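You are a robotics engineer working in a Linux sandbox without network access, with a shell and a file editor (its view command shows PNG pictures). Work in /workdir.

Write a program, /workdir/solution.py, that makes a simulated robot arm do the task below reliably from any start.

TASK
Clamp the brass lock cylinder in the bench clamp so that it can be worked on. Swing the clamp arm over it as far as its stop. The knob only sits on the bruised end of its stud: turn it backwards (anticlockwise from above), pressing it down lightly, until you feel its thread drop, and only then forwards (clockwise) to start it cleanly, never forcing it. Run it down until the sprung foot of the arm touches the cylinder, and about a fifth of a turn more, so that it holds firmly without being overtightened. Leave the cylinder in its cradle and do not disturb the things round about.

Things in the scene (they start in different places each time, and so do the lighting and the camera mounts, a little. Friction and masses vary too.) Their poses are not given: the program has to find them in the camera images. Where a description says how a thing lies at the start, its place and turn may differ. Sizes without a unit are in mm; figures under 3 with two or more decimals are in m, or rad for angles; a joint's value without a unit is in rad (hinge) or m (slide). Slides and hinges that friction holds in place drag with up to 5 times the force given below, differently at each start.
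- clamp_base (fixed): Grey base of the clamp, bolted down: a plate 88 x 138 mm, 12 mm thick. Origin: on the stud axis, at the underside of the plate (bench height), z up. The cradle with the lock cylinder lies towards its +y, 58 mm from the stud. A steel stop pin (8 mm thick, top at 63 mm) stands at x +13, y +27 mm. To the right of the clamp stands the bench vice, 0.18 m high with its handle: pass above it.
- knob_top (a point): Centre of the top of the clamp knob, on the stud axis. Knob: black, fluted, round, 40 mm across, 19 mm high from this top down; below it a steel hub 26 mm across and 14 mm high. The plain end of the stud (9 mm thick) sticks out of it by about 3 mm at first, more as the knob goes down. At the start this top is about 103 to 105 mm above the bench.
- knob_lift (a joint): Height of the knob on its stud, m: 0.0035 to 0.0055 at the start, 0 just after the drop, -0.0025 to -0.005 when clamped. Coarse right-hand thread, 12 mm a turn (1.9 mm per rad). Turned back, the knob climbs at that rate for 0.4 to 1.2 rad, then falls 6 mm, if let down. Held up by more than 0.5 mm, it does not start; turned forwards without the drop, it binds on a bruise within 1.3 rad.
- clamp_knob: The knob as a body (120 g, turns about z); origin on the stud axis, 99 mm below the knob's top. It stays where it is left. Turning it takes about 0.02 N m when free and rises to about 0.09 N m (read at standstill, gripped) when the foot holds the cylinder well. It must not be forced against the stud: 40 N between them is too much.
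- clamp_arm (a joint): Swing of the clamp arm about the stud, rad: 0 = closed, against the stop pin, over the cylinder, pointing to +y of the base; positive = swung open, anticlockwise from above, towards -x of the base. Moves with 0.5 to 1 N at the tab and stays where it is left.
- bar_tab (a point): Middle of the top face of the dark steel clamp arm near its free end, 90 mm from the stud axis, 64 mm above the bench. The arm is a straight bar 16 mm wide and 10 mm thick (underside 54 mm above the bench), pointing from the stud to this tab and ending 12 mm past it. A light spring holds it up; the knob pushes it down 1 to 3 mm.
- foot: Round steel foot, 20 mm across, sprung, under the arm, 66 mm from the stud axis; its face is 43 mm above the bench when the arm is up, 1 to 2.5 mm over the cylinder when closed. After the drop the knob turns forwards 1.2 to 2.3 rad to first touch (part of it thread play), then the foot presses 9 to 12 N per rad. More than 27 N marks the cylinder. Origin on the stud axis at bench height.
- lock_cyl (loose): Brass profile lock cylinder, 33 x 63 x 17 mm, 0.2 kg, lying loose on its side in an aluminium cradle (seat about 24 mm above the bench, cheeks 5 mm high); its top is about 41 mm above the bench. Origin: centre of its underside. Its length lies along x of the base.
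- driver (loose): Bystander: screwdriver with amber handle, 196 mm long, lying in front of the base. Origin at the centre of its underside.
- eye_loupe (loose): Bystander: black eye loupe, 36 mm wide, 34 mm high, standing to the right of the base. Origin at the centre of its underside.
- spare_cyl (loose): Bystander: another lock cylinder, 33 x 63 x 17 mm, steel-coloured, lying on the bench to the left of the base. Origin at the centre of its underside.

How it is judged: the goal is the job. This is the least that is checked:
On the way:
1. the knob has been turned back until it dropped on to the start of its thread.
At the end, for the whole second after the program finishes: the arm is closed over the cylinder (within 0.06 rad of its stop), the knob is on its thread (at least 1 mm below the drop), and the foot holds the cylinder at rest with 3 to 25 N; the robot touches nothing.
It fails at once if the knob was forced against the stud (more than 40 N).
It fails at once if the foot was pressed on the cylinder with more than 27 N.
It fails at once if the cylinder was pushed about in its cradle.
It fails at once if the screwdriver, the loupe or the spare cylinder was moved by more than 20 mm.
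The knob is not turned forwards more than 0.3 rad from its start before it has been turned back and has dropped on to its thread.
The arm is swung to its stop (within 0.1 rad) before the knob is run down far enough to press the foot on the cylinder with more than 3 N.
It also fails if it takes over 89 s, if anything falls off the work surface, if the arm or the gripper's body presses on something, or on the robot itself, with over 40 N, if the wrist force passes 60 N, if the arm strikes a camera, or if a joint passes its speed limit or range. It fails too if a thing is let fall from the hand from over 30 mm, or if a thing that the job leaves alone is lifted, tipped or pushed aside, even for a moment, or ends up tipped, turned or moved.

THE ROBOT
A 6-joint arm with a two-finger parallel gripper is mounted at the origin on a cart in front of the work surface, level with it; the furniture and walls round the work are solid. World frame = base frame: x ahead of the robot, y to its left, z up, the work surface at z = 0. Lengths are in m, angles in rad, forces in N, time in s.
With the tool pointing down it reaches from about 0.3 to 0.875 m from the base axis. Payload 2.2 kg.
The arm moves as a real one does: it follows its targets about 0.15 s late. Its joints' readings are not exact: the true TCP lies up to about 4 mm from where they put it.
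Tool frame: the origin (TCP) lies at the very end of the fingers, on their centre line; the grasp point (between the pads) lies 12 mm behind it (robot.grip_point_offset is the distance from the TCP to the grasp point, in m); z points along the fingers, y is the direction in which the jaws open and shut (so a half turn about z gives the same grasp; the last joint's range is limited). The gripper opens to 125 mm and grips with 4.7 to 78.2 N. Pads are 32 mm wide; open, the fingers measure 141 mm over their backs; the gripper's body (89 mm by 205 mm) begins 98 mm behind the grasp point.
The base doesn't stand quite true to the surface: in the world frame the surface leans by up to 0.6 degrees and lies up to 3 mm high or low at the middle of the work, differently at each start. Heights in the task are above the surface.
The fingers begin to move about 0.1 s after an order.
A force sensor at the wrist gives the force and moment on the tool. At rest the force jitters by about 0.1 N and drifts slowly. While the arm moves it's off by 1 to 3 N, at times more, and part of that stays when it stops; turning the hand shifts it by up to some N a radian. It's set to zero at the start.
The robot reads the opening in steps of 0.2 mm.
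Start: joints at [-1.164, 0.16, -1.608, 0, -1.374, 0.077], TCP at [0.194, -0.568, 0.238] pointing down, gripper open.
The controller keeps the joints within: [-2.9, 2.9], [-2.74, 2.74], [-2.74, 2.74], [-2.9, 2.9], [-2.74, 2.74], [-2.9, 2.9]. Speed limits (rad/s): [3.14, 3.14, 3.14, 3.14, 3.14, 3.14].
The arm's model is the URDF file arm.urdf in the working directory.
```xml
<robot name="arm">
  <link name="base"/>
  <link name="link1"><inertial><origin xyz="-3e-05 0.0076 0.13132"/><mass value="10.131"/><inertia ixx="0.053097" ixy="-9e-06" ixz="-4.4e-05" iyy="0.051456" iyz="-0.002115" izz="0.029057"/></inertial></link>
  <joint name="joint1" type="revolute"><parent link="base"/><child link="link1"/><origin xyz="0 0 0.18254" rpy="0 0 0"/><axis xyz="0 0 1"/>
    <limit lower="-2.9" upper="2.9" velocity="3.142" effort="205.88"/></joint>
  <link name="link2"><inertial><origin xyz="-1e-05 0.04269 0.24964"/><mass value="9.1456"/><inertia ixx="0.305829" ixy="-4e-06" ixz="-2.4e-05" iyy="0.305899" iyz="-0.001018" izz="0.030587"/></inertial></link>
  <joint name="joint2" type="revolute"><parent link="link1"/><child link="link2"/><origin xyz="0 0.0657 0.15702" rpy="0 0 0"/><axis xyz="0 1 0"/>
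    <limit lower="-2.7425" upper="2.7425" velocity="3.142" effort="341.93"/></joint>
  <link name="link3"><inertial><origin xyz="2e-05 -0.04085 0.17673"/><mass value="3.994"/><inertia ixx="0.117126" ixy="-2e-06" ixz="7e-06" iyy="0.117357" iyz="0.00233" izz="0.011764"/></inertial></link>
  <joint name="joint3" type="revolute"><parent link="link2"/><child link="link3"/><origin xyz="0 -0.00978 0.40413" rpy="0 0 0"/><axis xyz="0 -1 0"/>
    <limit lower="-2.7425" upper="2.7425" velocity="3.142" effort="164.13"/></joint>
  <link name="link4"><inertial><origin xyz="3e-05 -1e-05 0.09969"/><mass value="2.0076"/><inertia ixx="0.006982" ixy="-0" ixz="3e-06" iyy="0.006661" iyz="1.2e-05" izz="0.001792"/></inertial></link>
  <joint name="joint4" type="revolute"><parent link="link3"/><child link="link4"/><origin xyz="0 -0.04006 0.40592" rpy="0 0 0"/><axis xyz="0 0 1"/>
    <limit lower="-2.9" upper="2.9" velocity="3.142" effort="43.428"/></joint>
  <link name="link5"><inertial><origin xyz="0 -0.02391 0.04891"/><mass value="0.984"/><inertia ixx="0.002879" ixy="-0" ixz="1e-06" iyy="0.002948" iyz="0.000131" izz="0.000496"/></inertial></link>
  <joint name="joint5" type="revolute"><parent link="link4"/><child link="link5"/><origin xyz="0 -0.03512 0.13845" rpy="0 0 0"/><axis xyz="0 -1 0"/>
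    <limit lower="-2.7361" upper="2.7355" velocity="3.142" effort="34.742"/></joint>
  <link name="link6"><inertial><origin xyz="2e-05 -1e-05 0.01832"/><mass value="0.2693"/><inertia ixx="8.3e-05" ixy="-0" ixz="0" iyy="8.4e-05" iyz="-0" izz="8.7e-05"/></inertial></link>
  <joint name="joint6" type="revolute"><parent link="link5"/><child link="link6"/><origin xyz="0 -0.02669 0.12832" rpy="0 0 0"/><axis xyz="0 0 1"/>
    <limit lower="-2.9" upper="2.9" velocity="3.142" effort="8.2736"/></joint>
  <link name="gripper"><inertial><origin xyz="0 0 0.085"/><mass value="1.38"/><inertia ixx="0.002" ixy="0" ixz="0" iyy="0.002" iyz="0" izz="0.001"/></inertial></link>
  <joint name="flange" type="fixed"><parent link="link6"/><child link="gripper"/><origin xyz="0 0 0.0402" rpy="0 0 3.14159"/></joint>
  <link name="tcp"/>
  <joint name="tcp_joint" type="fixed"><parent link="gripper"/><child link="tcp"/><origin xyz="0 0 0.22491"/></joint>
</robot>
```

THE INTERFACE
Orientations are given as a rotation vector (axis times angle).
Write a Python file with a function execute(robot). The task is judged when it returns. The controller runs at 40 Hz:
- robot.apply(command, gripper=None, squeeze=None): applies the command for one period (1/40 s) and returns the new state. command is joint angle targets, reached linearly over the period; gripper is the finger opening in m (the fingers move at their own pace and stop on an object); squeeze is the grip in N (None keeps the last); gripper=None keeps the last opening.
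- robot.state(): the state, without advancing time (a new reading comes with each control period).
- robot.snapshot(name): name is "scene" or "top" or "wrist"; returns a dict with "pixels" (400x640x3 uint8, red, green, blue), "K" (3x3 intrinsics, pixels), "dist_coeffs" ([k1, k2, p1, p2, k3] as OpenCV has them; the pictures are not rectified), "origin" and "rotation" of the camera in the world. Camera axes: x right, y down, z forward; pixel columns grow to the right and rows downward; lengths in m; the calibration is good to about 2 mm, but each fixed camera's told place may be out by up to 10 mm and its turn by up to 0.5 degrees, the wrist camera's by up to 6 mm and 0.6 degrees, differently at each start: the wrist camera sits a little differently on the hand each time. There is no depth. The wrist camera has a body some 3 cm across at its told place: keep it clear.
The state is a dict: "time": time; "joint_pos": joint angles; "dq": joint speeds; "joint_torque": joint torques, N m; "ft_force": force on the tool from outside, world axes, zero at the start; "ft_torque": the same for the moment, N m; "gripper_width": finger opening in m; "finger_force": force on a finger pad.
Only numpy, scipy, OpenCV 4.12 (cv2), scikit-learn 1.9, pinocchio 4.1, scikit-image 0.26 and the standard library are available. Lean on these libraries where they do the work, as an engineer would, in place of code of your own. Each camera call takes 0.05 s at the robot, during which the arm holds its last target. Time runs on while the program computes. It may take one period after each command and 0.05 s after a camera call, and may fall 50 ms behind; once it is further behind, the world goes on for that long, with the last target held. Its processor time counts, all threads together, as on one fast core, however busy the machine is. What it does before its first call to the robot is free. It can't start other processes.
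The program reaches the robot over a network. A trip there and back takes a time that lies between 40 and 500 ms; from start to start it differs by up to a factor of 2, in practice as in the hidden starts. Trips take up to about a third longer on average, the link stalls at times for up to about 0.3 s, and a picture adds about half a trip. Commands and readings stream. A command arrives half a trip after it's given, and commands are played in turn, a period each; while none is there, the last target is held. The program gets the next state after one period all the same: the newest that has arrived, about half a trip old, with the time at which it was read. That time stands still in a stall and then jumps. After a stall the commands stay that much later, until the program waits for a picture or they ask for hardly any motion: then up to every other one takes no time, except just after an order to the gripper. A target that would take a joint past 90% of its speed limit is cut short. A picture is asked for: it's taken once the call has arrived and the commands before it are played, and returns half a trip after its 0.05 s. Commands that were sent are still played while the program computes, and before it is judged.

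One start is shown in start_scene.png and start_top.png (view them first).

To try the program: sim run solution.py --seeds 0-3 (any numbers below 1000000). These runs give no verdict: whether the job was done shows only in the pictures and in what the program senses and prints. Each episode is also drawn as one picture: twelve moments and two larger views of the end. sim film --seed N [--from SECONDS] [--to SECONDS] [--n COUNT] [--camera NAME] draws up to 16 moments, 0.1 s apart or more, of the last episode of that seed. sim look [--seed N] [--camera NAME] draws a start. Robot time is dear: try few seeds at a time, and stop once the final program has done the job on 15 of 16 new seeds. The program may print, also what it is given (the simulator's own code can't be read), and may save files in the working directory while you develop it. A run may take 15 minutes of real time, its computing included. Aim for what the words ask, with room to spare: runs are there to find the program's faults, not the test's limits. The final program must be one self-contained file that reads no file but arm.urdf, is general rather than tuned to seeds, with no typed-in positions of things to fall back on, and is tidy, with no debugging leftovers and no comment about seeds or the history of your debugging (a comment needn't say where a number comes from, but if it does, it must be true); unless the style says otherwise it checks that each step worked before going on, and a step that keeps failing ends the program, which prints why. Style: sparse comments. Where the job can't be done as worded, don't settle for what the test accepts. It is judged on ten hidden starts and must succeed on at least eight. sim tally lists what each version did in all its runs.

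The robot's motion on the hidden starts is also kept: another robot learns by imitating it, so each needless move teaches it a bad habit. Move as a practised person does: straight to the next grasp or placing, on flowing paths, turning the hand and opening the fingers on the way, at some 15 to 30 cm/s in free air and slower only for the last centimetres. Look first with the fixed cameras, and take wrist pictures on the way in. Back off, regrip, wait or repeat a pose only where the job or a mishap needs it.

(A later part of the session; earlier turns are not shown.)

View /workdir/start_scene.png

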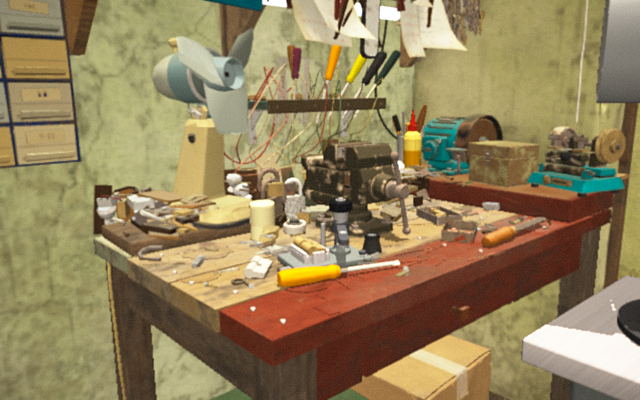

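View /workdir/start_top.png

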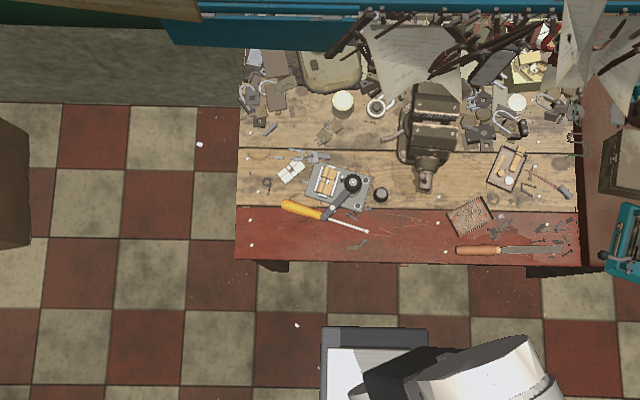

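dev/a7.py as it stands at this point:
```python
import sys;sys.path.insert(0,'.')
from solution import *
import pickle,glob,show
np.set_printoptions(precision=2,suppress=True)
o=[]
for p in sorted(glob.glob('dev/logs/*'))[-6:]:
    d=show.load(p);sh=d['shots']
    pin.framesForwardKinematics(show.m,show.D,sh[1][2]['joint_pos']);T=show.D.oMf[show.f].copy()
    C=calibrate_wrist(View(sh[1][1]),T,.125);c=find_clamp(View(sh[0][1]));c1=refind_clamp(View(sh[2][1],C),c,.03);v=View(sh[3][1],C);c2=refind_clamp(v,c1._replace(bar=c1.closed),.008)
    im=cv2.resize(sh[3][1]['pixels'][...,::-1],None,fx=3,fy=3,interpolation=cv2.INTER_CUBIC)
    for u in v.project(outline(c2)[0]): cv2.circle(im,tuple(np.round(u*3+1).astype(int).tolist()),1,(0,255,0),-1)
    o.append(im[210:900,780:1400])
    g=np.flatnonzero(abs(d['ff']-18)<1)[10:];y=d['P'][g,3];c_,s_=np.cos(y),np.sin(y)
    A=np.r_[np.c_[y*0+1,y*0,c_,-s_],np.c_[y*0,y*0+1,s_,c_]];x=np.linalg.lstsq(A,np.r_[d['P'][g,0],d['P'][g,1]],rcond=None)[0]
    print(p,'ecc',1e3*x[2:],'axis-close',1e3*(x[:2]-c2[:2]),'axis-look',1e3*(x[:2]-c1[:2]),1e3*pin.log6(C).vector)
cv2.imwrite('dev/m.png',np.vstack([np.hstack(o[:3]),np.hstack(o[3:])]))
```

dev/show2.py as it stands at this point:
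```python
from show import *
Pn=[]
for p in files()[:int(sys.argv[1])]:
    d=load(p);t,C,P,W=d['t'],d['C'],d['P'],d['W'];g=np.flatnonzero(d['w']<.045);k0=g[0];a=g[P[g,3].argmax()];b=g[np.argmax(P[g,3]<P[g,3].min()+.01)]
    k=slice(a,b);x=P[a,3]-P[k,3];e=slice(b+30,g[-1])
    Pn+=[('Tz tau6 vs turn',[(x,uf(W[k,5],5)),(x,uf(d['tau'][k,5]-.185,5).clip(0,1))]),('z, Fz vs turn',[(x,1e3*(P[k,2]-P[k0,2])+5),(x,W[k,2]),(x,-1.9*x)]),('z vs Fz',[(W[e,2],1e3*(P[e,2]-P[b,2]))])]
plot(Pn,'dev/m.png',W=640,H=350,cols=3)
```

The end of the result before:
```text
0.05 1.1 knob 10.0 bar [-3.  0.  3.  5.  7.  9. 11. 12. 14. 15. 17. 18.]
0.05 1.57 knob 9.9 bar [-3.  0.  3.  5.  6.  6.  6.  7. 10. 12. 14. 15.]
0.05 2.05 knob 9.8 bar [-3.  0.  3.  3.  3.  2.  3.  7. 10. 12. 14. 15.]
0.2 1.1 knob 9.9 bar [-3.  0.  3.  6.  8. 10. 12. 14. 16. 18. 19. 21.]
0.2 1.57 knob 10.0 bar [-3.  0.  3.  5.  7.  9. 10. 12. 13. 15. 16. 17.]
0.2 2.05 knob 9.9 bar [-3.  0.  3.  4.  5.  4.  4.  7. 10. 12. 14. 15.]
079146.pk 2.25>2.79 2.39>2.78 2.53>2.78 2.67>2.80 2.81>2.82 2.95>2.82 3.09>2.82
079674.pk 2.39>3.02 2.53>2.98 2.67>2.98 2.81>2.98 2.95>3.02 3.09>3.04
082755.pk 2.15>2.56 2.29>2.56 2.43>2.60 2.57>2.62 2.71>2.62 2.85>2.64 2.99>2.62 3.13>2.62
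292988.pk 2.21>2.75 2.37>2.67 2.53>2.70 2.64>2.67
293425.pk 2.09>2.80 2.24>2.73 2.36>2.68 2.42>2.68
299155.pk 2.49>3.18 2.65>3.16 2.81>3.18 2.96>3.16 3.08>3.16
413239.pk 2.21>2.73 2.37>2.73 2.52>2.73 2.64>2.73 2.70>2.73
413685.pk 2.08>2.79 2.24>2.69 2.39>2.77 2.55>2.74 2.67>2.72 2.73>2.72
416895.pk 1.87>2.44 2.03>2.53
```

```bash
cd /workdir; (cat solution.py dev/audit.py; cat <<'E'
_sw=swing_bar
def swing_bar(arm,c):
    G['n']=G.get('n',0)+1; print('swing',G['n'],round(c.bar-c.closed,3))
    _sw(arm,c._replace(closed=c.closed+.22) if G['n']==1 and c.closed<1.6 else c)
E
cat dev/rec.py) > dev/p3.py; sim run dev/p3.py --seeds 14-15 | tee dev/out.txt; python3 dev/show.py; python3 dev/a7.py | tail -2; python3 dev/show2.py 2; sed -n '1,60p;/^# Motion/,$p' solution.py; awk 'length>120' solution.py
```

View /workdir/dev/p.png

View /workdir/dev/m.png

```text
seed 14: ran (27.34 s, 0.08 s of it while the program computed)
  peaks (forces smoothed over 0.04 s; joint_speed as a share of its limit): {'wrist_N': 19.16, 'joint_speed': 0.57}
  printed:
    swing 1 1.053
    The knob dropped 4.9 mm within 1.04 rad back.
    Clamped: touch at 1.51 rad and 1.17 rad more, 0.121 N m, knob down 3.5 mm.
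    final gap -0.012 before -0.004
    LOG dev/logs/r_1799219684832.pk
seed 15: ran (31.36 s, 0.13 s of it while the program computed)
  peaks (forces smoothed over 0.04 s; joint_speed as a share of its limit): {'wrist_N': 19.61, 'joint_speed': 0.56}
  printed:
    swing 1 1.019
    swing 2 0.11
    The knob dropped 4.8 mm within 0.94 rad back.
    Clamped: touch at 1.46 rad and 1.16 rad more, 0.120 N m, knob down 3.5 mm.
    final gap -0.007 before -0.005
    LOG dev/logs/r_1799219697315.pk
seed 14 drawn, picture: /workdir/pics/film_21_14.png
seed 15 drawn, picture: /workdir/pics/film_21_15.png
2 run
dev/logs/r_1799219684832.pk ecc [-0.15 -0.01] axis-close [-0.07  0.12] axis-look [ 1.03 -1.04] [-2.01 -2.3   3.1  -0.9   0.95  0.97]
dev/logs/r_1799219697315.pk ecc [-0.2  -0.04] axis-close [0.06 0.45] axis-look [ 0.56 -0.7 ] [4.55 0.25 6.45 1.83 1.4  0.34]
"""Swing the bench clamp shut, start its knob on the thread and tighten it on the lock cylinder."""
from typing import NamedTuple

import cv2
import numpy as np
import pinocchio as pin
from scipy.interpolate import BPoly, CubicHermiteSpline
from scipy.ndimage import map_coordinates
from scipy.optimize import least_squares
from scipy.spatial.transform import Rotation
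from skimage.feature import peak_local_max

cv2.setNumThreads(1)

DT = 1 / 40

KNOB_TOP = 0.104
WASHER_RADIUS = 0.0086
BAR_TOP = 0.064
BAR_HALF_WIDTH = 0.008
SCREW_REACH = 0.066
SCREW_RADIUS = 0.006
SCREW_TOP = 0.066
PAD_HALF_WIDTH = 0.015
CIRCLE_POINTS = 24
LEAD = 0.012 / (2 * np.pi)

# Sides of the cylinder and the plate: along, left, height, and the normal from the warm colour to the grey.
BASE_EDGES = np.vstack([np.linspace((*a, z, *normal), (*b, z, *normal), 10) for a, b, z, normal in (
    ((0.0745, -0.028), (0.0745, 0.028), 0.033, (1, 0)),
    ((0.0417, -0.028), (0.0417, 0.028), 0.033, (-1, 0)),
    ((0.045, 0.0312), (0.071, 0.0312), 0.037, (0, 1)),
    ((0.045, -0.0312), (0.071, -0.0312), 0.037, (0, -1)),
    ((0.1, -0.04), (0.1, 0.04), 0.01, (-1, 0)),
    ((0.03, 0.044), (0.096, 0.044), 0.01, (0, -1)),
    ((0.0, -0.044), (0.096, -0.044), 0.01, (0, 1)))]).T

UP = np.array([0.0, 0.0, 1.0, 0.0])
ACCELERATION = 0.6
TURN_LIMIT = 1.8
WRIST_RANGE = 2.8
OPENING = 0.06
SQUEEZE = 18
PRESS = 4
FOOT_RATE = 10.5
TORQUE_SLOPES = 0.095, 0.2
EXTRA_TURN = 1.2
LONGEST_SEARCH = 3.5


class Failure(Exception):
    pass


class Clamp(NamedTuple):
    """Foot of the stud, and the world headings of the cradle and of the clamp arm."""
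    x: float
    y: float
    z: float
    closed: float
# Motion

def tool_rotation(yaw):
    c, s = np.cos(yaw), np.sin(yaw)
    return np.array([[c, s, 0], [s, -c, 0], [0, 0, -1.0]])


def bezier(*controls):
    return BPoly(np.array(controls)[:, None], [0, 1])(np.linspace(0, 1, 150))


class Arm:
    """Streams poses (x, y, z, yaw) of the downward-pointing tool."""

    def __init__(self, robot):
        self.model = pin.buildModelFromUrdf("arm.urdf")
        self.data = self.model.createData()
        self.tcp = self.model.getFrameId("tcp")
        self.robot = robot
        self.state = robot.state()
        self.history = [self.state]
        self.stale = 0
        self.q = np.array(self.state["joint_pos"])
        self.target = self.pose()
        self.bias = np.zeros((3, 6))

    def frame(self, q):
        pin.framesForwardKinematics(self.model, self.data, np.asarray(q))
        return self.data.oMf[self.tcp].copy()

    def pose(self):
        q = self.state["joint_pos"]
        tool = self.frame(q)
        rough = q[0] - q[5]
        return np.r_[tool.translation, rough + wrap(np.arctan2(*tool.rotation[1::-1, 0]) - rough)]

    def step(self, pose, opening=None, squeeze=None):
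        self.target = np.array(pose)
        for _ in range(3):
            tool = self.frame(self.q)
            error = np.r_[pose[:3] - tool.translation, pin.log3(tool_rotation(pose[3]) @ tool.rotation.T)]
            jacobian = pin.computeFrameJacobian(self.model, self.data, self.q, self.tcp, pin.LOCAL_WORLD_ALIGNED)
            self.q = self.q + np.linalg.solve(jacobian, error)
        self.state = self.robot.apply(self.q, opening, squeeze)
        self.stale += 1
        if self.state["time"] > self.history[-1]["time"]:
            self.history.append(self.state)
            self.stale = 0

    def link_alive(self):
        return self.stale < 4

    def follow(self, path, speed, end_speed=0.0, opening=None):
        """Run along a dense path from rest, within the speed, turn and acceleration limits."""
        gaps = np.linalg.norm(np.diff(path, axis=0) * [1, 1, 1, 0.06], axis=1) + 1e-9
        v = np.minimum(speed, np.r_[0, TURN_LIMIT * gaps / (abs(np.diff(path[:, 3])) + 1e-9)])
        v[0], v[-1] = 0, end_speed
        for i in range(len(gaps)):
            v[i + 1] = min(v[i + 1], np.sqrt(v[i] ** 2 + 2 * ACCELERATION * gaps[i]))
            v[-i - 2] = min(v[-i - 2], np.sqrt(v[-i - 1] ** 2 + 2 * ACCELERATION * gaps[-i - 1]))
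        length = np.r_[0, np.cumsum(gaps)]
        times = np.r_[0, np.cumsum(2 * gaps / (v[1:] + v[:-1]))]
        ticks = np.linspace(0, times[-1], int(np.ceil(times[-1] / DT)) + 1)[1:]
        for s in CubicHermiteSpline(times, length, v)(ticks):
            self.step(np.array([np.interp(s, length, c) for c in path.T]), opening)
            opening = None
            if np.linalg.norm(self.wrench(2)[:3]) > 25:
                raise Failure("the hand ran into something")

    def arrive(self):
        for _ in range(round(0.6 / DT)):
            if np.linalg.norm((self.pose() - self.target)[:3]) < 0.003:
                break
            self.step(self.target)

    def learn_bias(self):
        """Fit the wrist sensor's zero, which varies with yaw, to the readings so far."""
        basis, readings = sensor_rows(self.history)
        self.bias = np.linalg.lstsq(basis, readings, rcond=None)[0]

    def tare(self, count):
        self.bias[0, :3] += self.wrench(count)[:3]

    def wrench(self, count=1):
        basis, readings = sensor_rows(self.history[-count:])
        return (readings - basis @ self.bias).mean(0)


def sensor_rows(states):
    yaw = np.array([s["joint_pos"][0] - s["joint_pos"][5] for s in states])
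    return (np.c_[np.ones_like(yaw), np.cos(yaw), np.sin(yaw)],
            np.array([np.r_[s["ft_force"], s["ft_torque"]] for s in states]))


# The job

def pushing_pose(clamp, heading):
    """The fingers straddle the tab, one pad against the open side of a bar at this heading."""
    return np.r_[clamp.point(heading, 0.094, BAR_HALF_WIDTH - OPENING / 2, 0.05), heading]


def approach(arm, rough):
    """Go to just short of the tab, with the clamp in the wrist camera's view ahead of the fingers."""
    tab = pushing_pose(rough, rough.bar)[:2]
    back = arm.target[:2] - tab
    x, y = tab + 0.1 * back / np.linalg.norm(back)
    look = np.array([x, y, 0.2, np.arctan2(rough.y - y, rough.x - x) + 1.3])
    crest = 0.2 * arm.target + 0.8 * look + 0.06 * UP
    arm.follow(bezier(arm.target, crest, look), 0.3, opening=OPENING)


def swing_bar(arm, clamp):
    """Push the bar round until the stop pin is felt."""
    arc = np.array([pushing_pose(clamp, h) for h in np.linspace(clamp.bar + 0.11, clamp.closed, 80)])
    arc[:, 3] = np.minimum(arc[:, 3], np.arctan2(arc[:, 1], arc[:, 0]) + WRIST_RANGE)
    arm.follow(bezier(arm.target, arc[0] + 0.08 * UP, arc[0] + 0.05 * UP, arc[0]), 0.22)
    arm.learn_bias()
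    arm.follow(arc, 0.16, end_speed=0.01)
    against = place((0, 0), clamp.closed, 0, 1, 0)
    drag = np.clip(arm.wrench(12)[:3] @ against, 0.5, 5)
    heading = clamp.closed
    while arm.wrench(2)[:3] @ against < drag + 3 and heading > clamp.closed - 0.14:
        if arm.link_alive():
            heading -= 0.09 * DT
        arm.step(pushing_pose(clamp, heading))


def knob_pose(clamp):
    """The yaw leaves the last joint room to turn both back and forwards in one grasp."""
    bearing = np.arctan2(clamp.y, clamp.x)
    return np.r_[clamp.point(0, 0, 0, KNOB_TOP - 0.02), np.clip(clamp.closed, bearing + 0.8, bearing + 1.15)]


def path_to_knob(start, clamp):
    """Off the bar, then in along it so that the fingers pass on either side of the knob."""
    grasp = knob_pose(clamp)
    clear = start + np.r_[place((0, 0), clamp.closed, 0, 0.014, 0.003), 0]
    ahead = np.r_[place((0, 0), grasp[3], 1, 0, 0), 0]
    return bezier(start, clear, clear + 0.036 * UP, grasp + 0.07 * ahead, grasp + 0.045 * ahead, grasp)


def close_bar(arm, clamp, wrist_view):
    """Ends with the open fingers round the knob."""
    for _ in range(3):
        swing_bar(arm, clamp)
        arm.follow(path_to_knob(arm.target, clamp), 0.17)
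        arm.arrive()
        clamp = refind_clamp(wrist_view(), clamp._replace(bar=clamp.closed), 0.008)
        if clamp.bar - clamp.closed < 0.035:
            return clamp
        arm.follow(bezier(arm.target, arm.target + 0.045 * UP), 0.15)
    raise Failure("the clamp arm does not go to its stop")


def grip_knob(arm, clamp):
    arm.follow(bezier(arm.target, knob_pose(clamp)), 0.02)
    arm.step(arm.target, 0.03, SQUEEZE)
    for _ in range(round(2 / DT)):
        arm.step(arm.target)
        if arm.state["gripper_width"] > OPENING - 0.005:
            arm.tare(4)
        elif arm.state["finger_force"] > SQUEEZE / 2 and abs(arm.state["gripper_width"] - 0.04) < 0.003:
            return
    raise Failure("the fingers did not close on the knob")


def turn_knob(arm, rate, press, give=2.5e-4):
    """One period of following the thread, yielding sideways and pressing down with the given force."""
    force = arm.wrench(2)[:3]
    if np.linalg.norm(force) > 28:
        raise Failure("the knob resists too much")
    if abs(arm.q[5] - rate * DT) > WRIST_RANGE + 0.05:
        raise Failure("the wrist can turn the knob no further")
    velocity = np.r_[1e-4 * force[:2], LEAD * rate + give * (force[2] - press), rate]
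    arm.step(arm.target + velocity * DT * arm.link_alive())


def find_thread(arm):
    """Turn back while the knob bears the press, sink while it does not, until it has fallen and landed."""
    start = arm.pose()
    highest, rate = start[2], 0.0
    for _ in range(round(15 / DT)):
        (_, _, height, yaw), load = arm.pose(), arm.wrench(2)[2]
        highest = max(highest, height)
        if highest - height > 0.003 and load > 2:
            print(f"The knob dropped {1000 * (highest - height):.1f} mm within {yaw - start[3]:.2f} rad back.")
            return
        borne = load > 0.8
        if (load > 2 and yaw - start[3] > 1.62) or start[2] - height > 0.01:
            break
        wanted = 0.6 if borne and arm.target[3] - start[3] < 1.65 else 0.0
        rate += np.clip(wanted - rate, -0.2, 0.05)
        turn_knob(arm, rate, PRESS, 2.5e-4 if borne else 1.1e-3)
    raise Failure("the knob did not drop on to its thread")


def first_touch(samples):
    """Turn at which the foot met the cylinder, from the knee in the torque; None while there is none."""
    if len(samples) < 15:
        return None
    turn, torque, press = np.array(samples).T
    past = np.maximum(turn - turn[4:-4, None], 0)
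    centred = past - past.mean(1, keepdims=True)
    slope = np.clip(centred @ torque / ((centred ** 2).sum(1) + 1e-9), *TORQUE_SLOPES)
    best = (torque - slope[:, None] * past).var(1).argmin()
    if slope[best] * past[best, -1] < 0.03:
        return None
    # The hand's own press carries the foot at first, which delays the knee.
    return turn[best + 4] - np.clip(press[best:best + 9].mean(), 0, 5) / FOOT_RATE


def run_down(arm):
    start = arm.pose()
    samples, touch, rate = [], None, 0.0
    for _ in range(round(15 / DT)):
        ordered, turned = start[3] - arm.target[3], start[3] - arm.pose()[3]
        torque = arm.wrench(4)[5]
        if turned < 1.2 and torque > 0.13:
            raise Failure("the knob binds instead of starting on its thread")
        if turned > 0.7 and not arm.stale:
            samples.append((turned, *arm.wrench()[[5, 2]]))
            touch = first_touch(samples)
        goal = LONGEST_SEARCH if touch is None else touch + EXTRA_TURN
        if turned > goal - 0.04 or torque > 0.2:
            break
        rate = min(rate + 2.5 * DT, 0.9, np.sqrt(4 * max(goal - ordered, 0)))
        turn_knob(arm, -rate, PRESS if ordered < 0.6 else -1)
    else:
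        raise Failure("the knob was not run down in time")
    sunk = start[2] - arm.pose()[2]
    if touch is None:
        raise Failure("the foot was not felt to touch the cylinder")
    if torque < 0.06 or sunk < 0.0015:
        raise Failure(f"the clamp does not hold (torque {torque:.3f} N m, knob down {1000 * sunk:.1f} mm)")
    print(f"Clamped: touch at {touch:.2f} rad and {turned - touch:.2f} rad more, "
          f"{torque:.3f} N m, knob down {1000 * sunk:.1f} mm.")


def let_go(arm):
    arm.step(arm.target, OPENING)
    for _ in range(round(1.5 / DT)):
        if arm.state["gripper_width"] > 0.045:
            break
        arm.step(arm.target)
    arm.follow(bezier(arm.target, arm.target + 0.06 * UP), 0.18)


def clamp_cylinder(robot):
    arm = Arm(robot)
    rough = find_clamp(View(robot.snapshot("top")))
    correction = calibrate_wrist(View(robot.snapshot("wrist")), arm.frame(robot.state()["joint_pos"]),
                                 arm.state["gripper_width"])

    def wrist_view():
        return View(robot.snapshot("wrist"), correction)

    approach(arm, rough)
    clamp = close_bar(arm, refind_clamp(wrist_view(), rough, 0.03), wrist_view)
    try:
        grip_knob(arm, clamp)
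        find_thread(arm)
        run_down(arm)
    finally:
        let_go(arm)


def execute(robot):
    try:
        clamp_cylinder(robot)
    except Failure as reason:
        print(f"Stopped: {reason}.")
```

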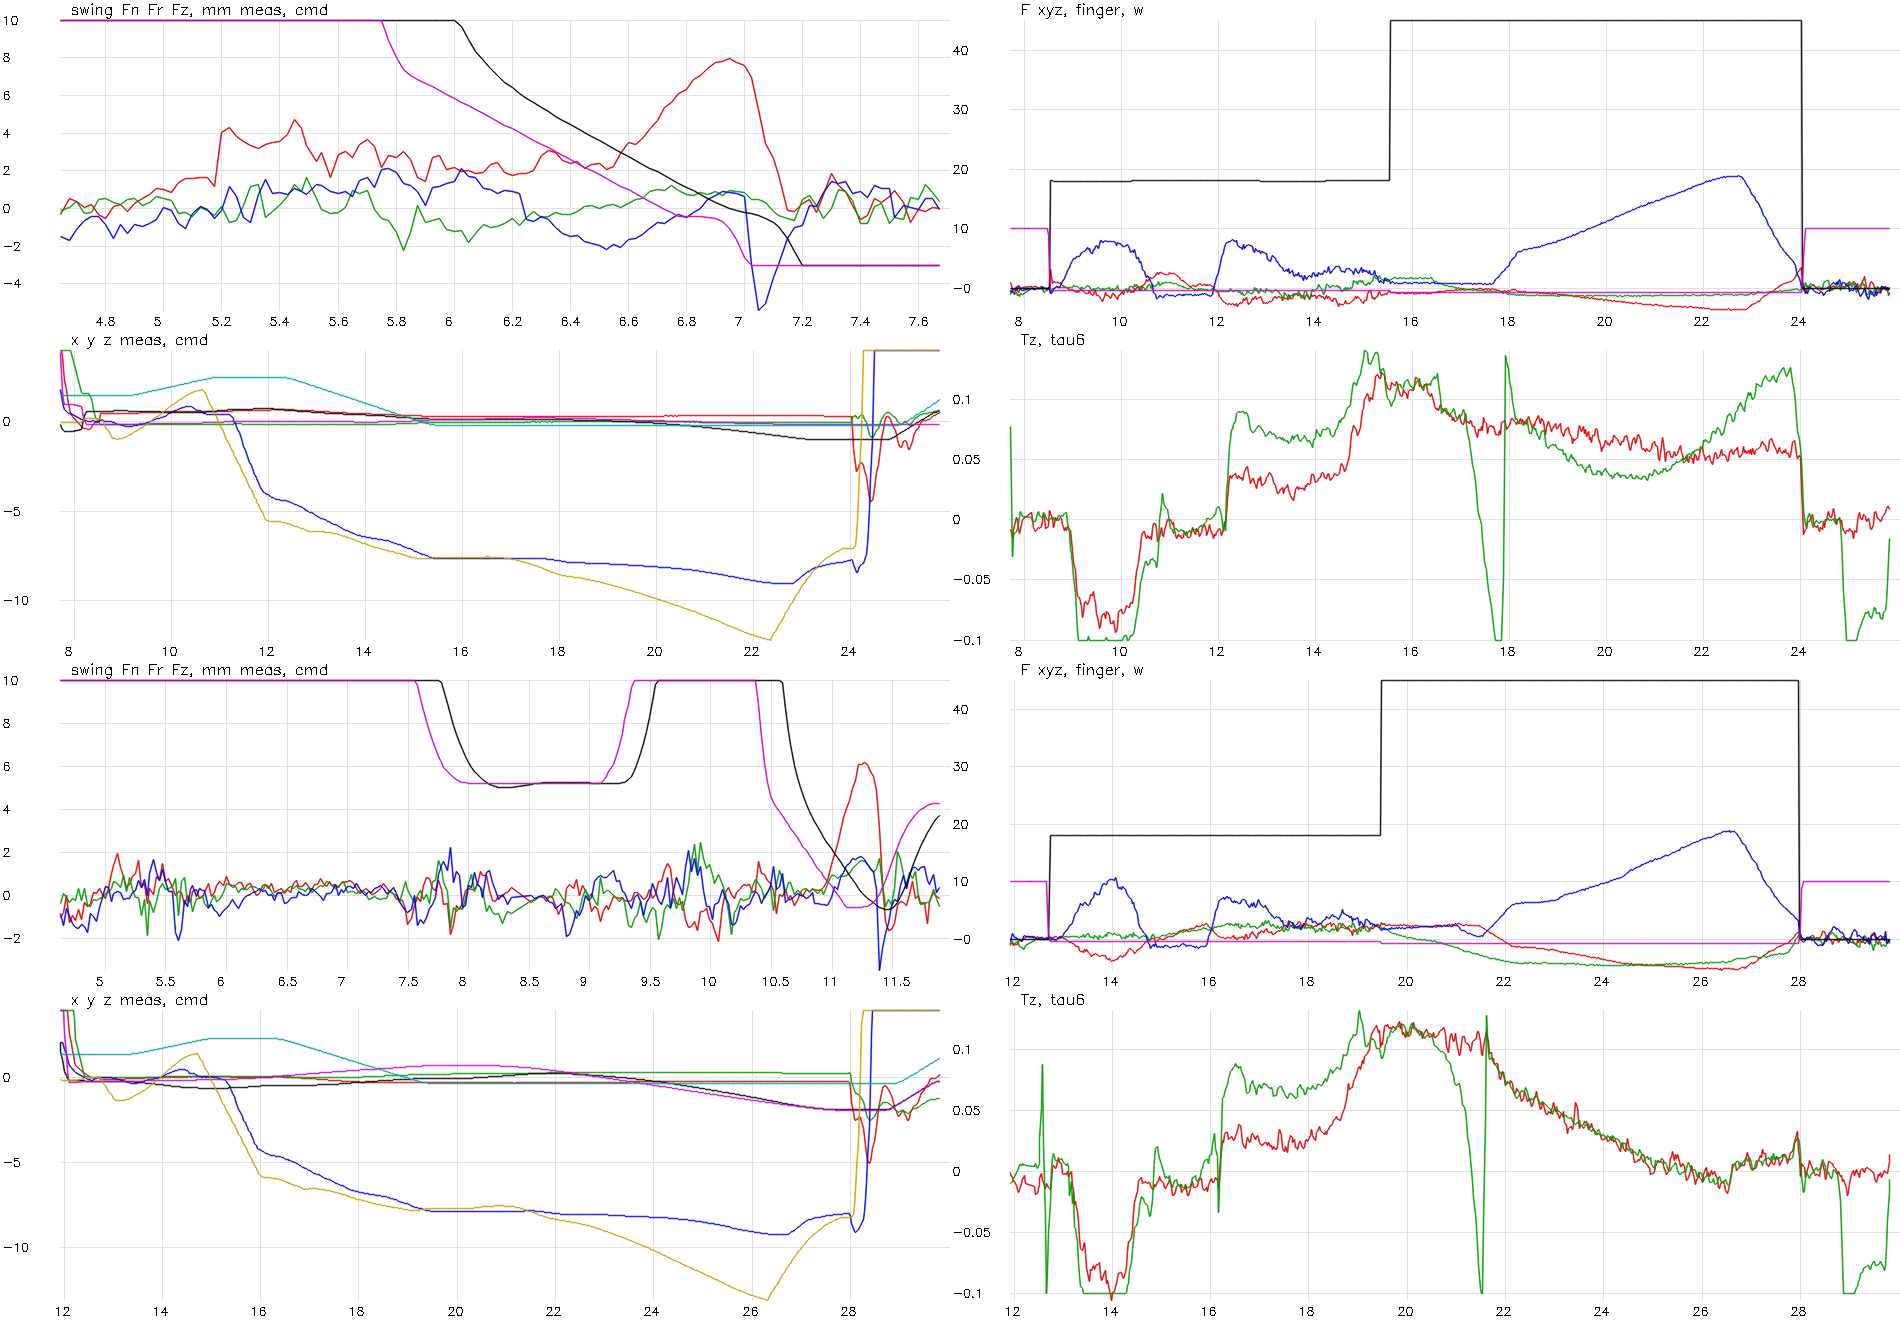

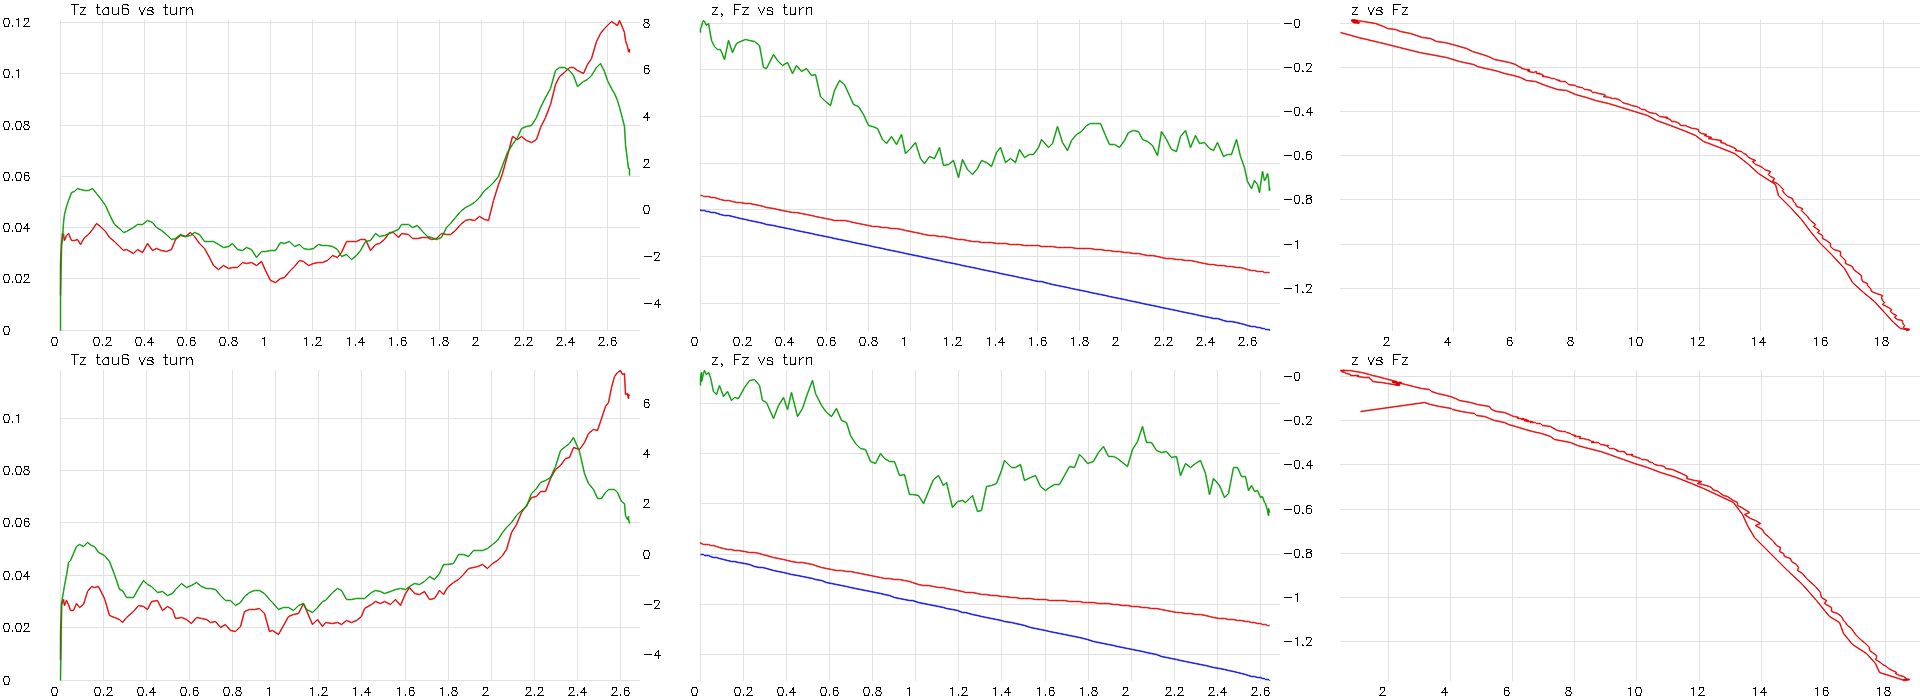

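```bash
cd /workdir; python3 - <<'E'
s=open('solution.py').read()
def sub(a,b):
    global s
    assert s.count(a)==1,a;s=s.replace(a,b)
sub(s[s.index("def clamp_cylinder"):s.index("    try:\n        grip_knob")],'''def retried(step):
    for tries_left in (2, 1, 0):
        try:
            return step()
        except Failure:
            if not tries_left:
                raise


def clamp_cylinder(robot):
    arm = Arm(robot)
    rough = retried(lambda: find_clamp(View(robot.snapshot("top"))))
    correction = retried(lambda: calibrate_wrist(View(robot.snapshot("wrist")), arm.frame(robot.state()["joint_pos"]),
                                                 arm.state["gripper_width"]))

    def look_closer(guess, margin):
        return retried(lambda: refind_clamp(View(robot.snapshot("wrist"), correction), guess, margin))

    approach(arm, rough)
    clamp = close_bar(arm, look_closer(rough, 0.03), look_closer)
''')
sub("def close_bar(arm, clamp, wrist_view)","def close_bar(arm, clamp, look_closer)")
sub("refind_clamp(wrist_view(), clamp._replace","look_closer(clamp._replace")
sub("FOOT_RATE = 10.5\nTORQUE_SLOPES = 0.095, 0.2\n","FOOT_RATE = 10.5  # N/rad\nTORQUE_SLOPES = 0.095, 0.2  # N m/rad, once the foot presses\n")
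sub("        v[0], v[-1] = 0, end_speed\n","        v[-1] = end_speed\n")
open('solution.py','w').write(s)
E
sim run solution.py --seeds 100-105 | tee dev/f1.txt
```

```text
seed 100: ran (18.45 s)
  peaks (forces smoothed over 0.04 s; joint_speed as a share of its limit): {'wrist_N': 11.02, 'joint_speed': 0.42}
  printed:
    The knob dropped 5.0 mm within 1.45 rad back.
    Clamped: touch at 1.35 rad and 1.16 rad more, 0.103 N m, knob down 3.3 mm.
seed 101: ran (17.4 s)
  peaks (forces smoothed over 0.04 s; joint_speed as a share of its limit): {'wrist_N': 11.21, 'joint_speed': 0.42}
  printed:
    The knob dropped 4.9 mm within 1.06 rad back.
    Clamped: touch at 1.45 rad and 1.16 rad more, 0.135 N m, knob down 3.4 mm.
seed 102: ran (17.61 s)
  peaks (forces smoothed over 0.04 s; joint_speed as a share of its limit): {'wrist_N': 10.37, 'joint_speed': 0.45}
  printed:
    The knob dropped 5.1 mm within 1.34 rad back.
    Clamped: touch at 1.34 rad and 1.16 rad more, 0.127 N m, knob down 3.2 mm.
seed 103: ran (17.2 s)
  peaks (forces smoothed over 0.04 s; joint_speed as a share of its limit): {'wrist_N': 9.4, 'joint_speed': 0.49}
  printed:
    The knob dropped 4.9 mm within 0.82 rad back.
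    Clamped: touch at 1.82 rad and 1.16 rad more, 0.122 N m, knob down 4.1 mm.
seed 104: ran (17.62 s)
  peaks (forces smoothed over 0.04 s; joint_speed as a share of its limit): {'wrist_N': 11.34, 'joint_speed': 0.42}
  printed:
    The knob dropped 4.9 mm within 1.10 rad back.
    Clamped: touch at 1.48 rad and 1.16 rad more, 0.123 N m, knob down 3.6 mm.
seed 105: ran (18.11 s)
  peaks (forces smoothed over 0.04 s; joint_speed as a share of its limit): {'wrist_N': 10.75, 'joint_speed': 0.49}
  printed:
    The knob dropped 5.0 mm within 1.25 rad back.
    Clamped: touch at 1.29 rad and 1.16 rad more, 0.116 N m, knob down 3.2 mm.
seed 100 drawn, picture: /workdir/pics/film_27_100.png
seed 101 drawn, picture: /workdir/pics/film_27_101.png
seed 102 drawn, picture: /workdir/pics/film_27_102.png
seed 103 drawn, picture: /workdir/pics/film_27_103.png
seed 104 drawn, picture: /workdir/pics/film_27_104.png
seed 105 drawn, picture: /workdir/pics/film_27_105.png
6 run
```

View /workdir/pics/film_27_100.png

```bash
cd /workdir; f=$(sim film --seed 103 --from 4.2 --to 9 --n 12 --camera wrist | grep -o '/workdir/pics/[^ ]*png' | tail -1); cp $f dev/m.png
```

View /workdir/dev/m.png

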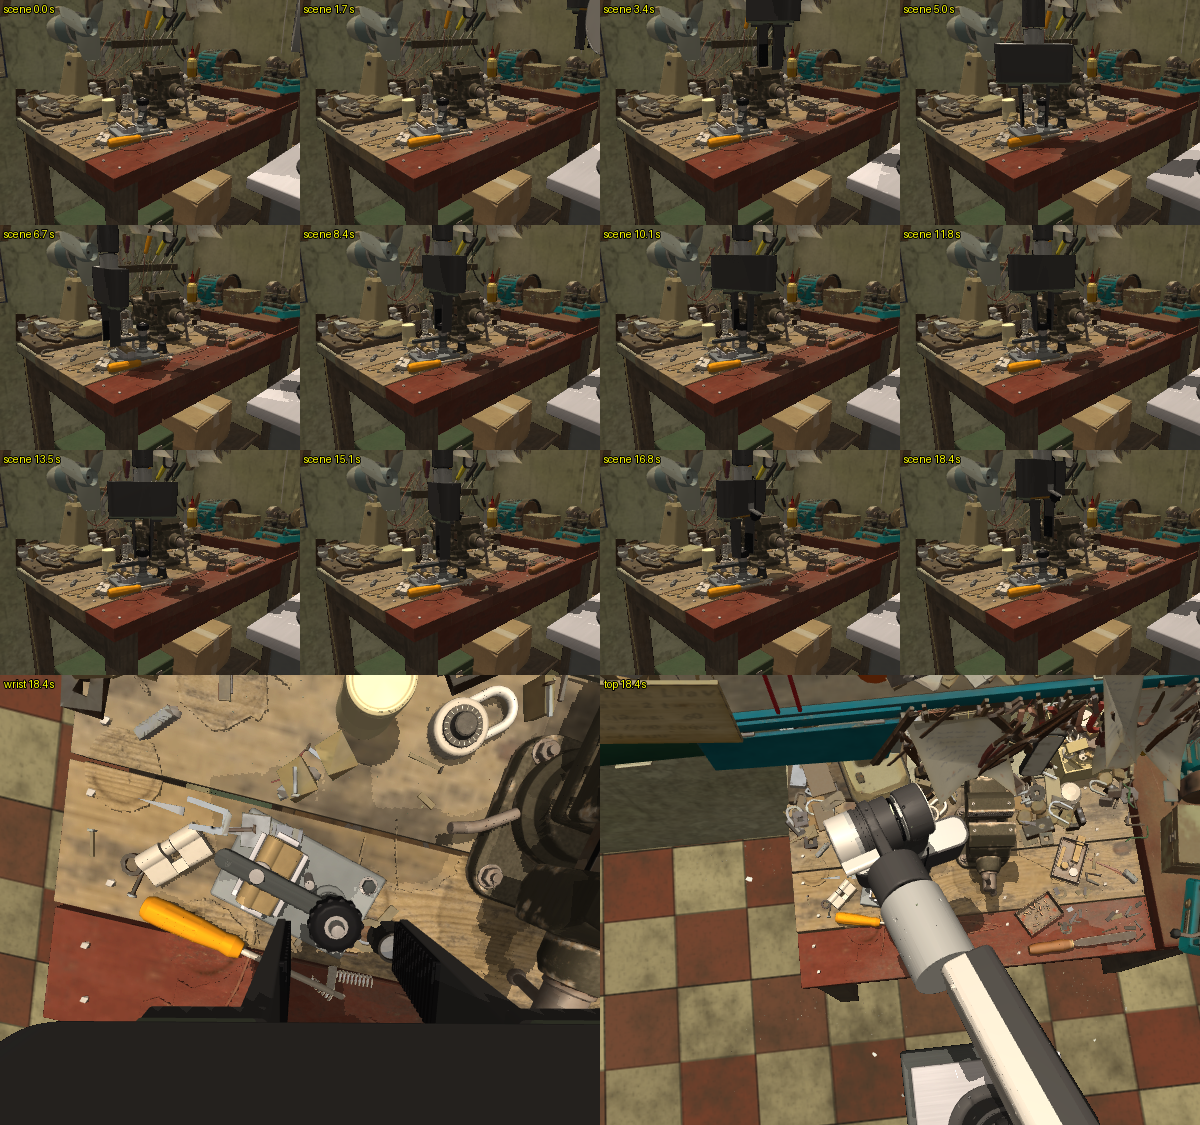

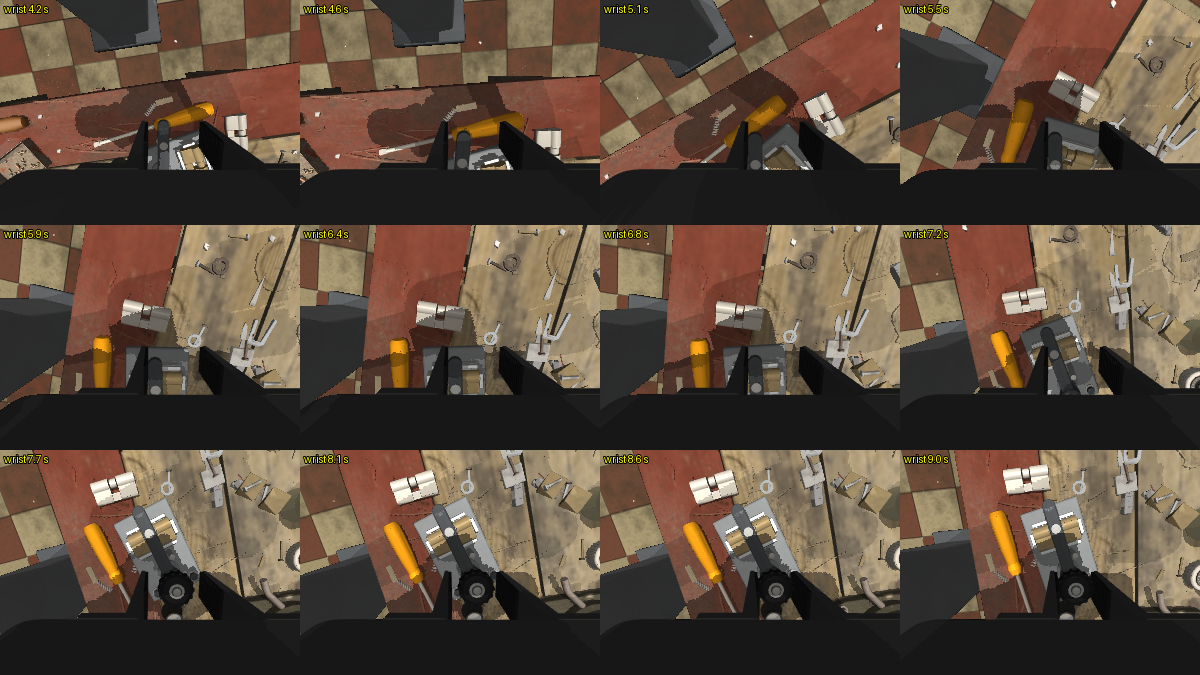

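```bash
cd /workdir; (sim run solution.py --seeds 106-110; sim run solution.py --seeds 111-115) | tee dev/f2.txt | grep -v drawn; python3 - <<'E'
import re,cv2,numpy as np
F=re.findall(r'picture: (\S+)',open('dev/f1.txt').read()+open('dev/f2.txt').read())
o=[cv2.imread(f)[720:1040,80:550] for f in F]
while len(o)%4:o.append(o[0]*0)
cv2.imwrite('dev/m.png',np.vstack([np.hstack(o[i:i+4]) for i in range(0,len(o),4)]))
E
sim tally
```

View /workdir/dev/m.png

```text
seed 106: ran (18.22 s)
  peaks (forces smoothed over 0.04 s; joint_speed as a share of its limit): {'wrist_N': 10.07, 'joint_speed': 0.44}
  printed:
    The knob dropped 5.2 mm within 0.73 rad back.
    Clamped: touch at 1.79 rad and 1.16 rad more, 0.118 N m, knob down 4.1 mm.
seed 107: ran (17.87 s)
  peaks (forces smoothed over 0.04 s; joint_speed as a share of its limit): {'wrist_N': 10.87, 'joint_speed': 0.48}
  printed:
    The knob dropped 4.8 mm within 0.89 rad back.
    Clamped: touch at 1.70 rad and 1.17 rad more, 0.123 N m, knob down 4.2 mm.
seed 108: ran (16.68 s)
  peaks (forces smoothed over 0.04 s; joint_speed as a share of its limit): {'wrist_N': 10.78, 'joint_speed': 0.4}
  printed:
    The knob dropped 4.7 mm within 0.73 rad back.
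    Clamped: touch at 1.65 rad and 1.16 rad more, 0.127 N m, knob down 3.8 mm.
seed 109: ran (18.19 s)
  peaks (forces smoothed over 0.04 s; joint_speed as a share of its limit): {'wrist_N': 10.62, 'joint_speed': 0.44}
  printed:
    The knob dropped 5.0 mm within 1.12 rad back.
    Clamped: touch at 1.86 rad and 1.16 rad more, 0.111 N m, knob down 4.3 mm.
seed 110: ran (18.43 s)
  peaks (forces smoothed over 0.04 s; joint_speed as a share of its limit): {'wrist_N': 8.82, 'joint_speed': 0.45}
  printed:
    The knob dropped 5.1 mm within 1.28 rad back.
    Clamped: touch at 1.93 rad and 1.17 rad more, 0.115 N m, knob down 4.3 mm.
5 run
seed 111: ran (18.74 s)
  peaks (forces smoothed over 0.04 s; joint_speed as a share of its limit): {'wrist_N': 8.4, 'joint_speed': 0.47}
  printed:
    The knob dropped 5.0 mm within 1.37 rad back.
    Clamped: touch at 1.46 rad and 1.16 rad more, 0.123 N m, knob down 3.6 mm.
seed 112: ran (16.77 s)
  peaks (forces smoothed over 0.04 s; joint_speed as a share of its limit): {'wrist_N': 10.23, 'joint_speed': 0.41}
  printed:
    The knob dropped 4.7 mm within 0.76 rad back.
    Clamped: touch at 1.40 rad and 1.17 rad more, 0.116 N m, knob down 3.3 mm.
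seed 113: ran (17.71 s)
  peaks (forces smoothed over 0.04 s; joint_speed as a share of its limit): {'wrist_N': 10.75, 'joint_speed': 0.48}
  printed:
    The knob dropped 5.0 mm within 1.31 rad back.
    Clamped: touch at 1.48 rad and 1.17 rad more, 0.105 N m, knob down 3.6 mm.
seed 114: ran (17.52 s)
  peaks (forces smoothed over 0.04 s; joint_speed as a share of its limit): {'wrist_N': 10.88, 'joint_speed': 0.45}
  printed:
    The knob dropped 4.9 mm within 1.07 rad back.
    Clamped: touch at 1.62 rad and 1.17 rad more, 0.113 N m, knob down 3.8 mm.
seed 115: ran (18.16 s)
  peaks (forces smoothed over 0.04 s; joint_speed as a share of its limit): {'wrist_N': 10.41, 'joint_speed': 0.5}
  printed:
    The knob dropped 4.7 mm within 0.88 rad back.
    Clamped: touch at 1.47 rad and 1.16 rad more, 0.112 N m, knob down 3.8 mm.
5 run
version 1, dev/p0.py: 2 runs, on seeds 0-1; peak wrist force 0 N, highest fall 0 mm, largest shift of a thing to be left alone 0 mm
version 2, dev/p1.py: 3 runs, on seeds 2-4; peak wrist force 1 N, highest fall 0 mm, largest shift of a thing to be left alone 0 mm
version 3, dev/p2.py: 2 runs, on seeds 2-3; peak wrist force 58 N, highest fall 0 mm, largest shift of a thing to be left alone 2 mm
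version 4, dev/p2.py: 2 runs, on seeds 2-3; peak wrist force 11 N, highest fall 0 mm, largest shift of a thing to be left alone 0 mm
version 5, dev/p2.py: 3 runs, on seeds 2-4; peak wrist force 22 N, highest fall 0 mm, largest shift of a thing to be left alone 0 mm
version 6, dev/p3.py: 4 runs, on seeds 10-13; peak wrist force 20 N, highest fall 0 mm, largest shift of a thing to be left alone 0 mm
version 7, dev/p4.py: 3 runs, on seeds 13-15; peak wrist force 11 N, highest fall 0 mm, largest shift of a thing to be left alone 0 mm
version 8, dev/p3.py: 2 runs, on seeds 14-15; peak wrist force 20 N, highest fall 0 mm, largest shift of a thing to be left alone 0 mm
version 9, solution.py as it stands: 16 runs, on seeds 100-115; peak wrist force 11 N, highest fall 0 mm, largest shift of a thing to be left alone 0 mm
```

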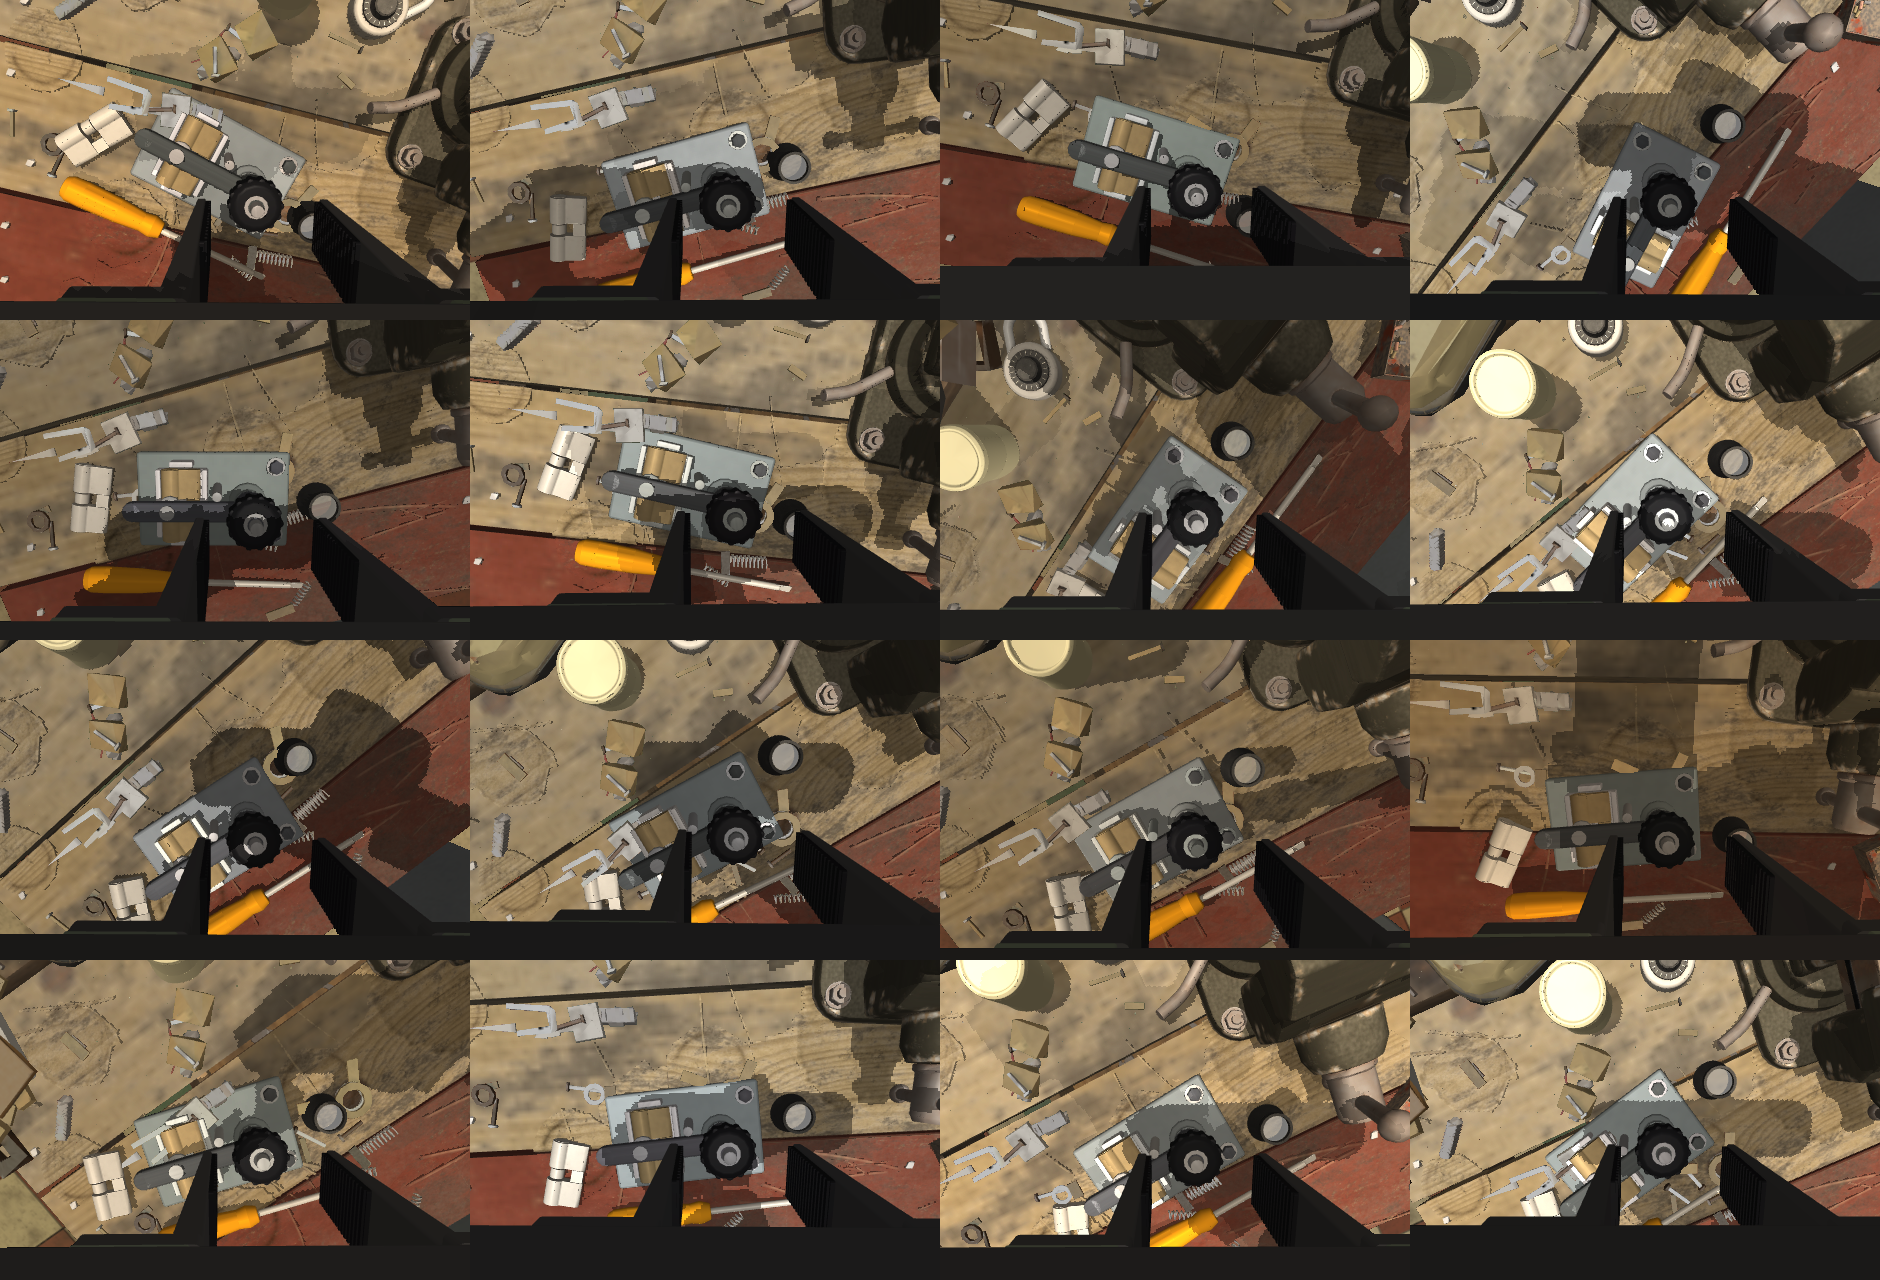

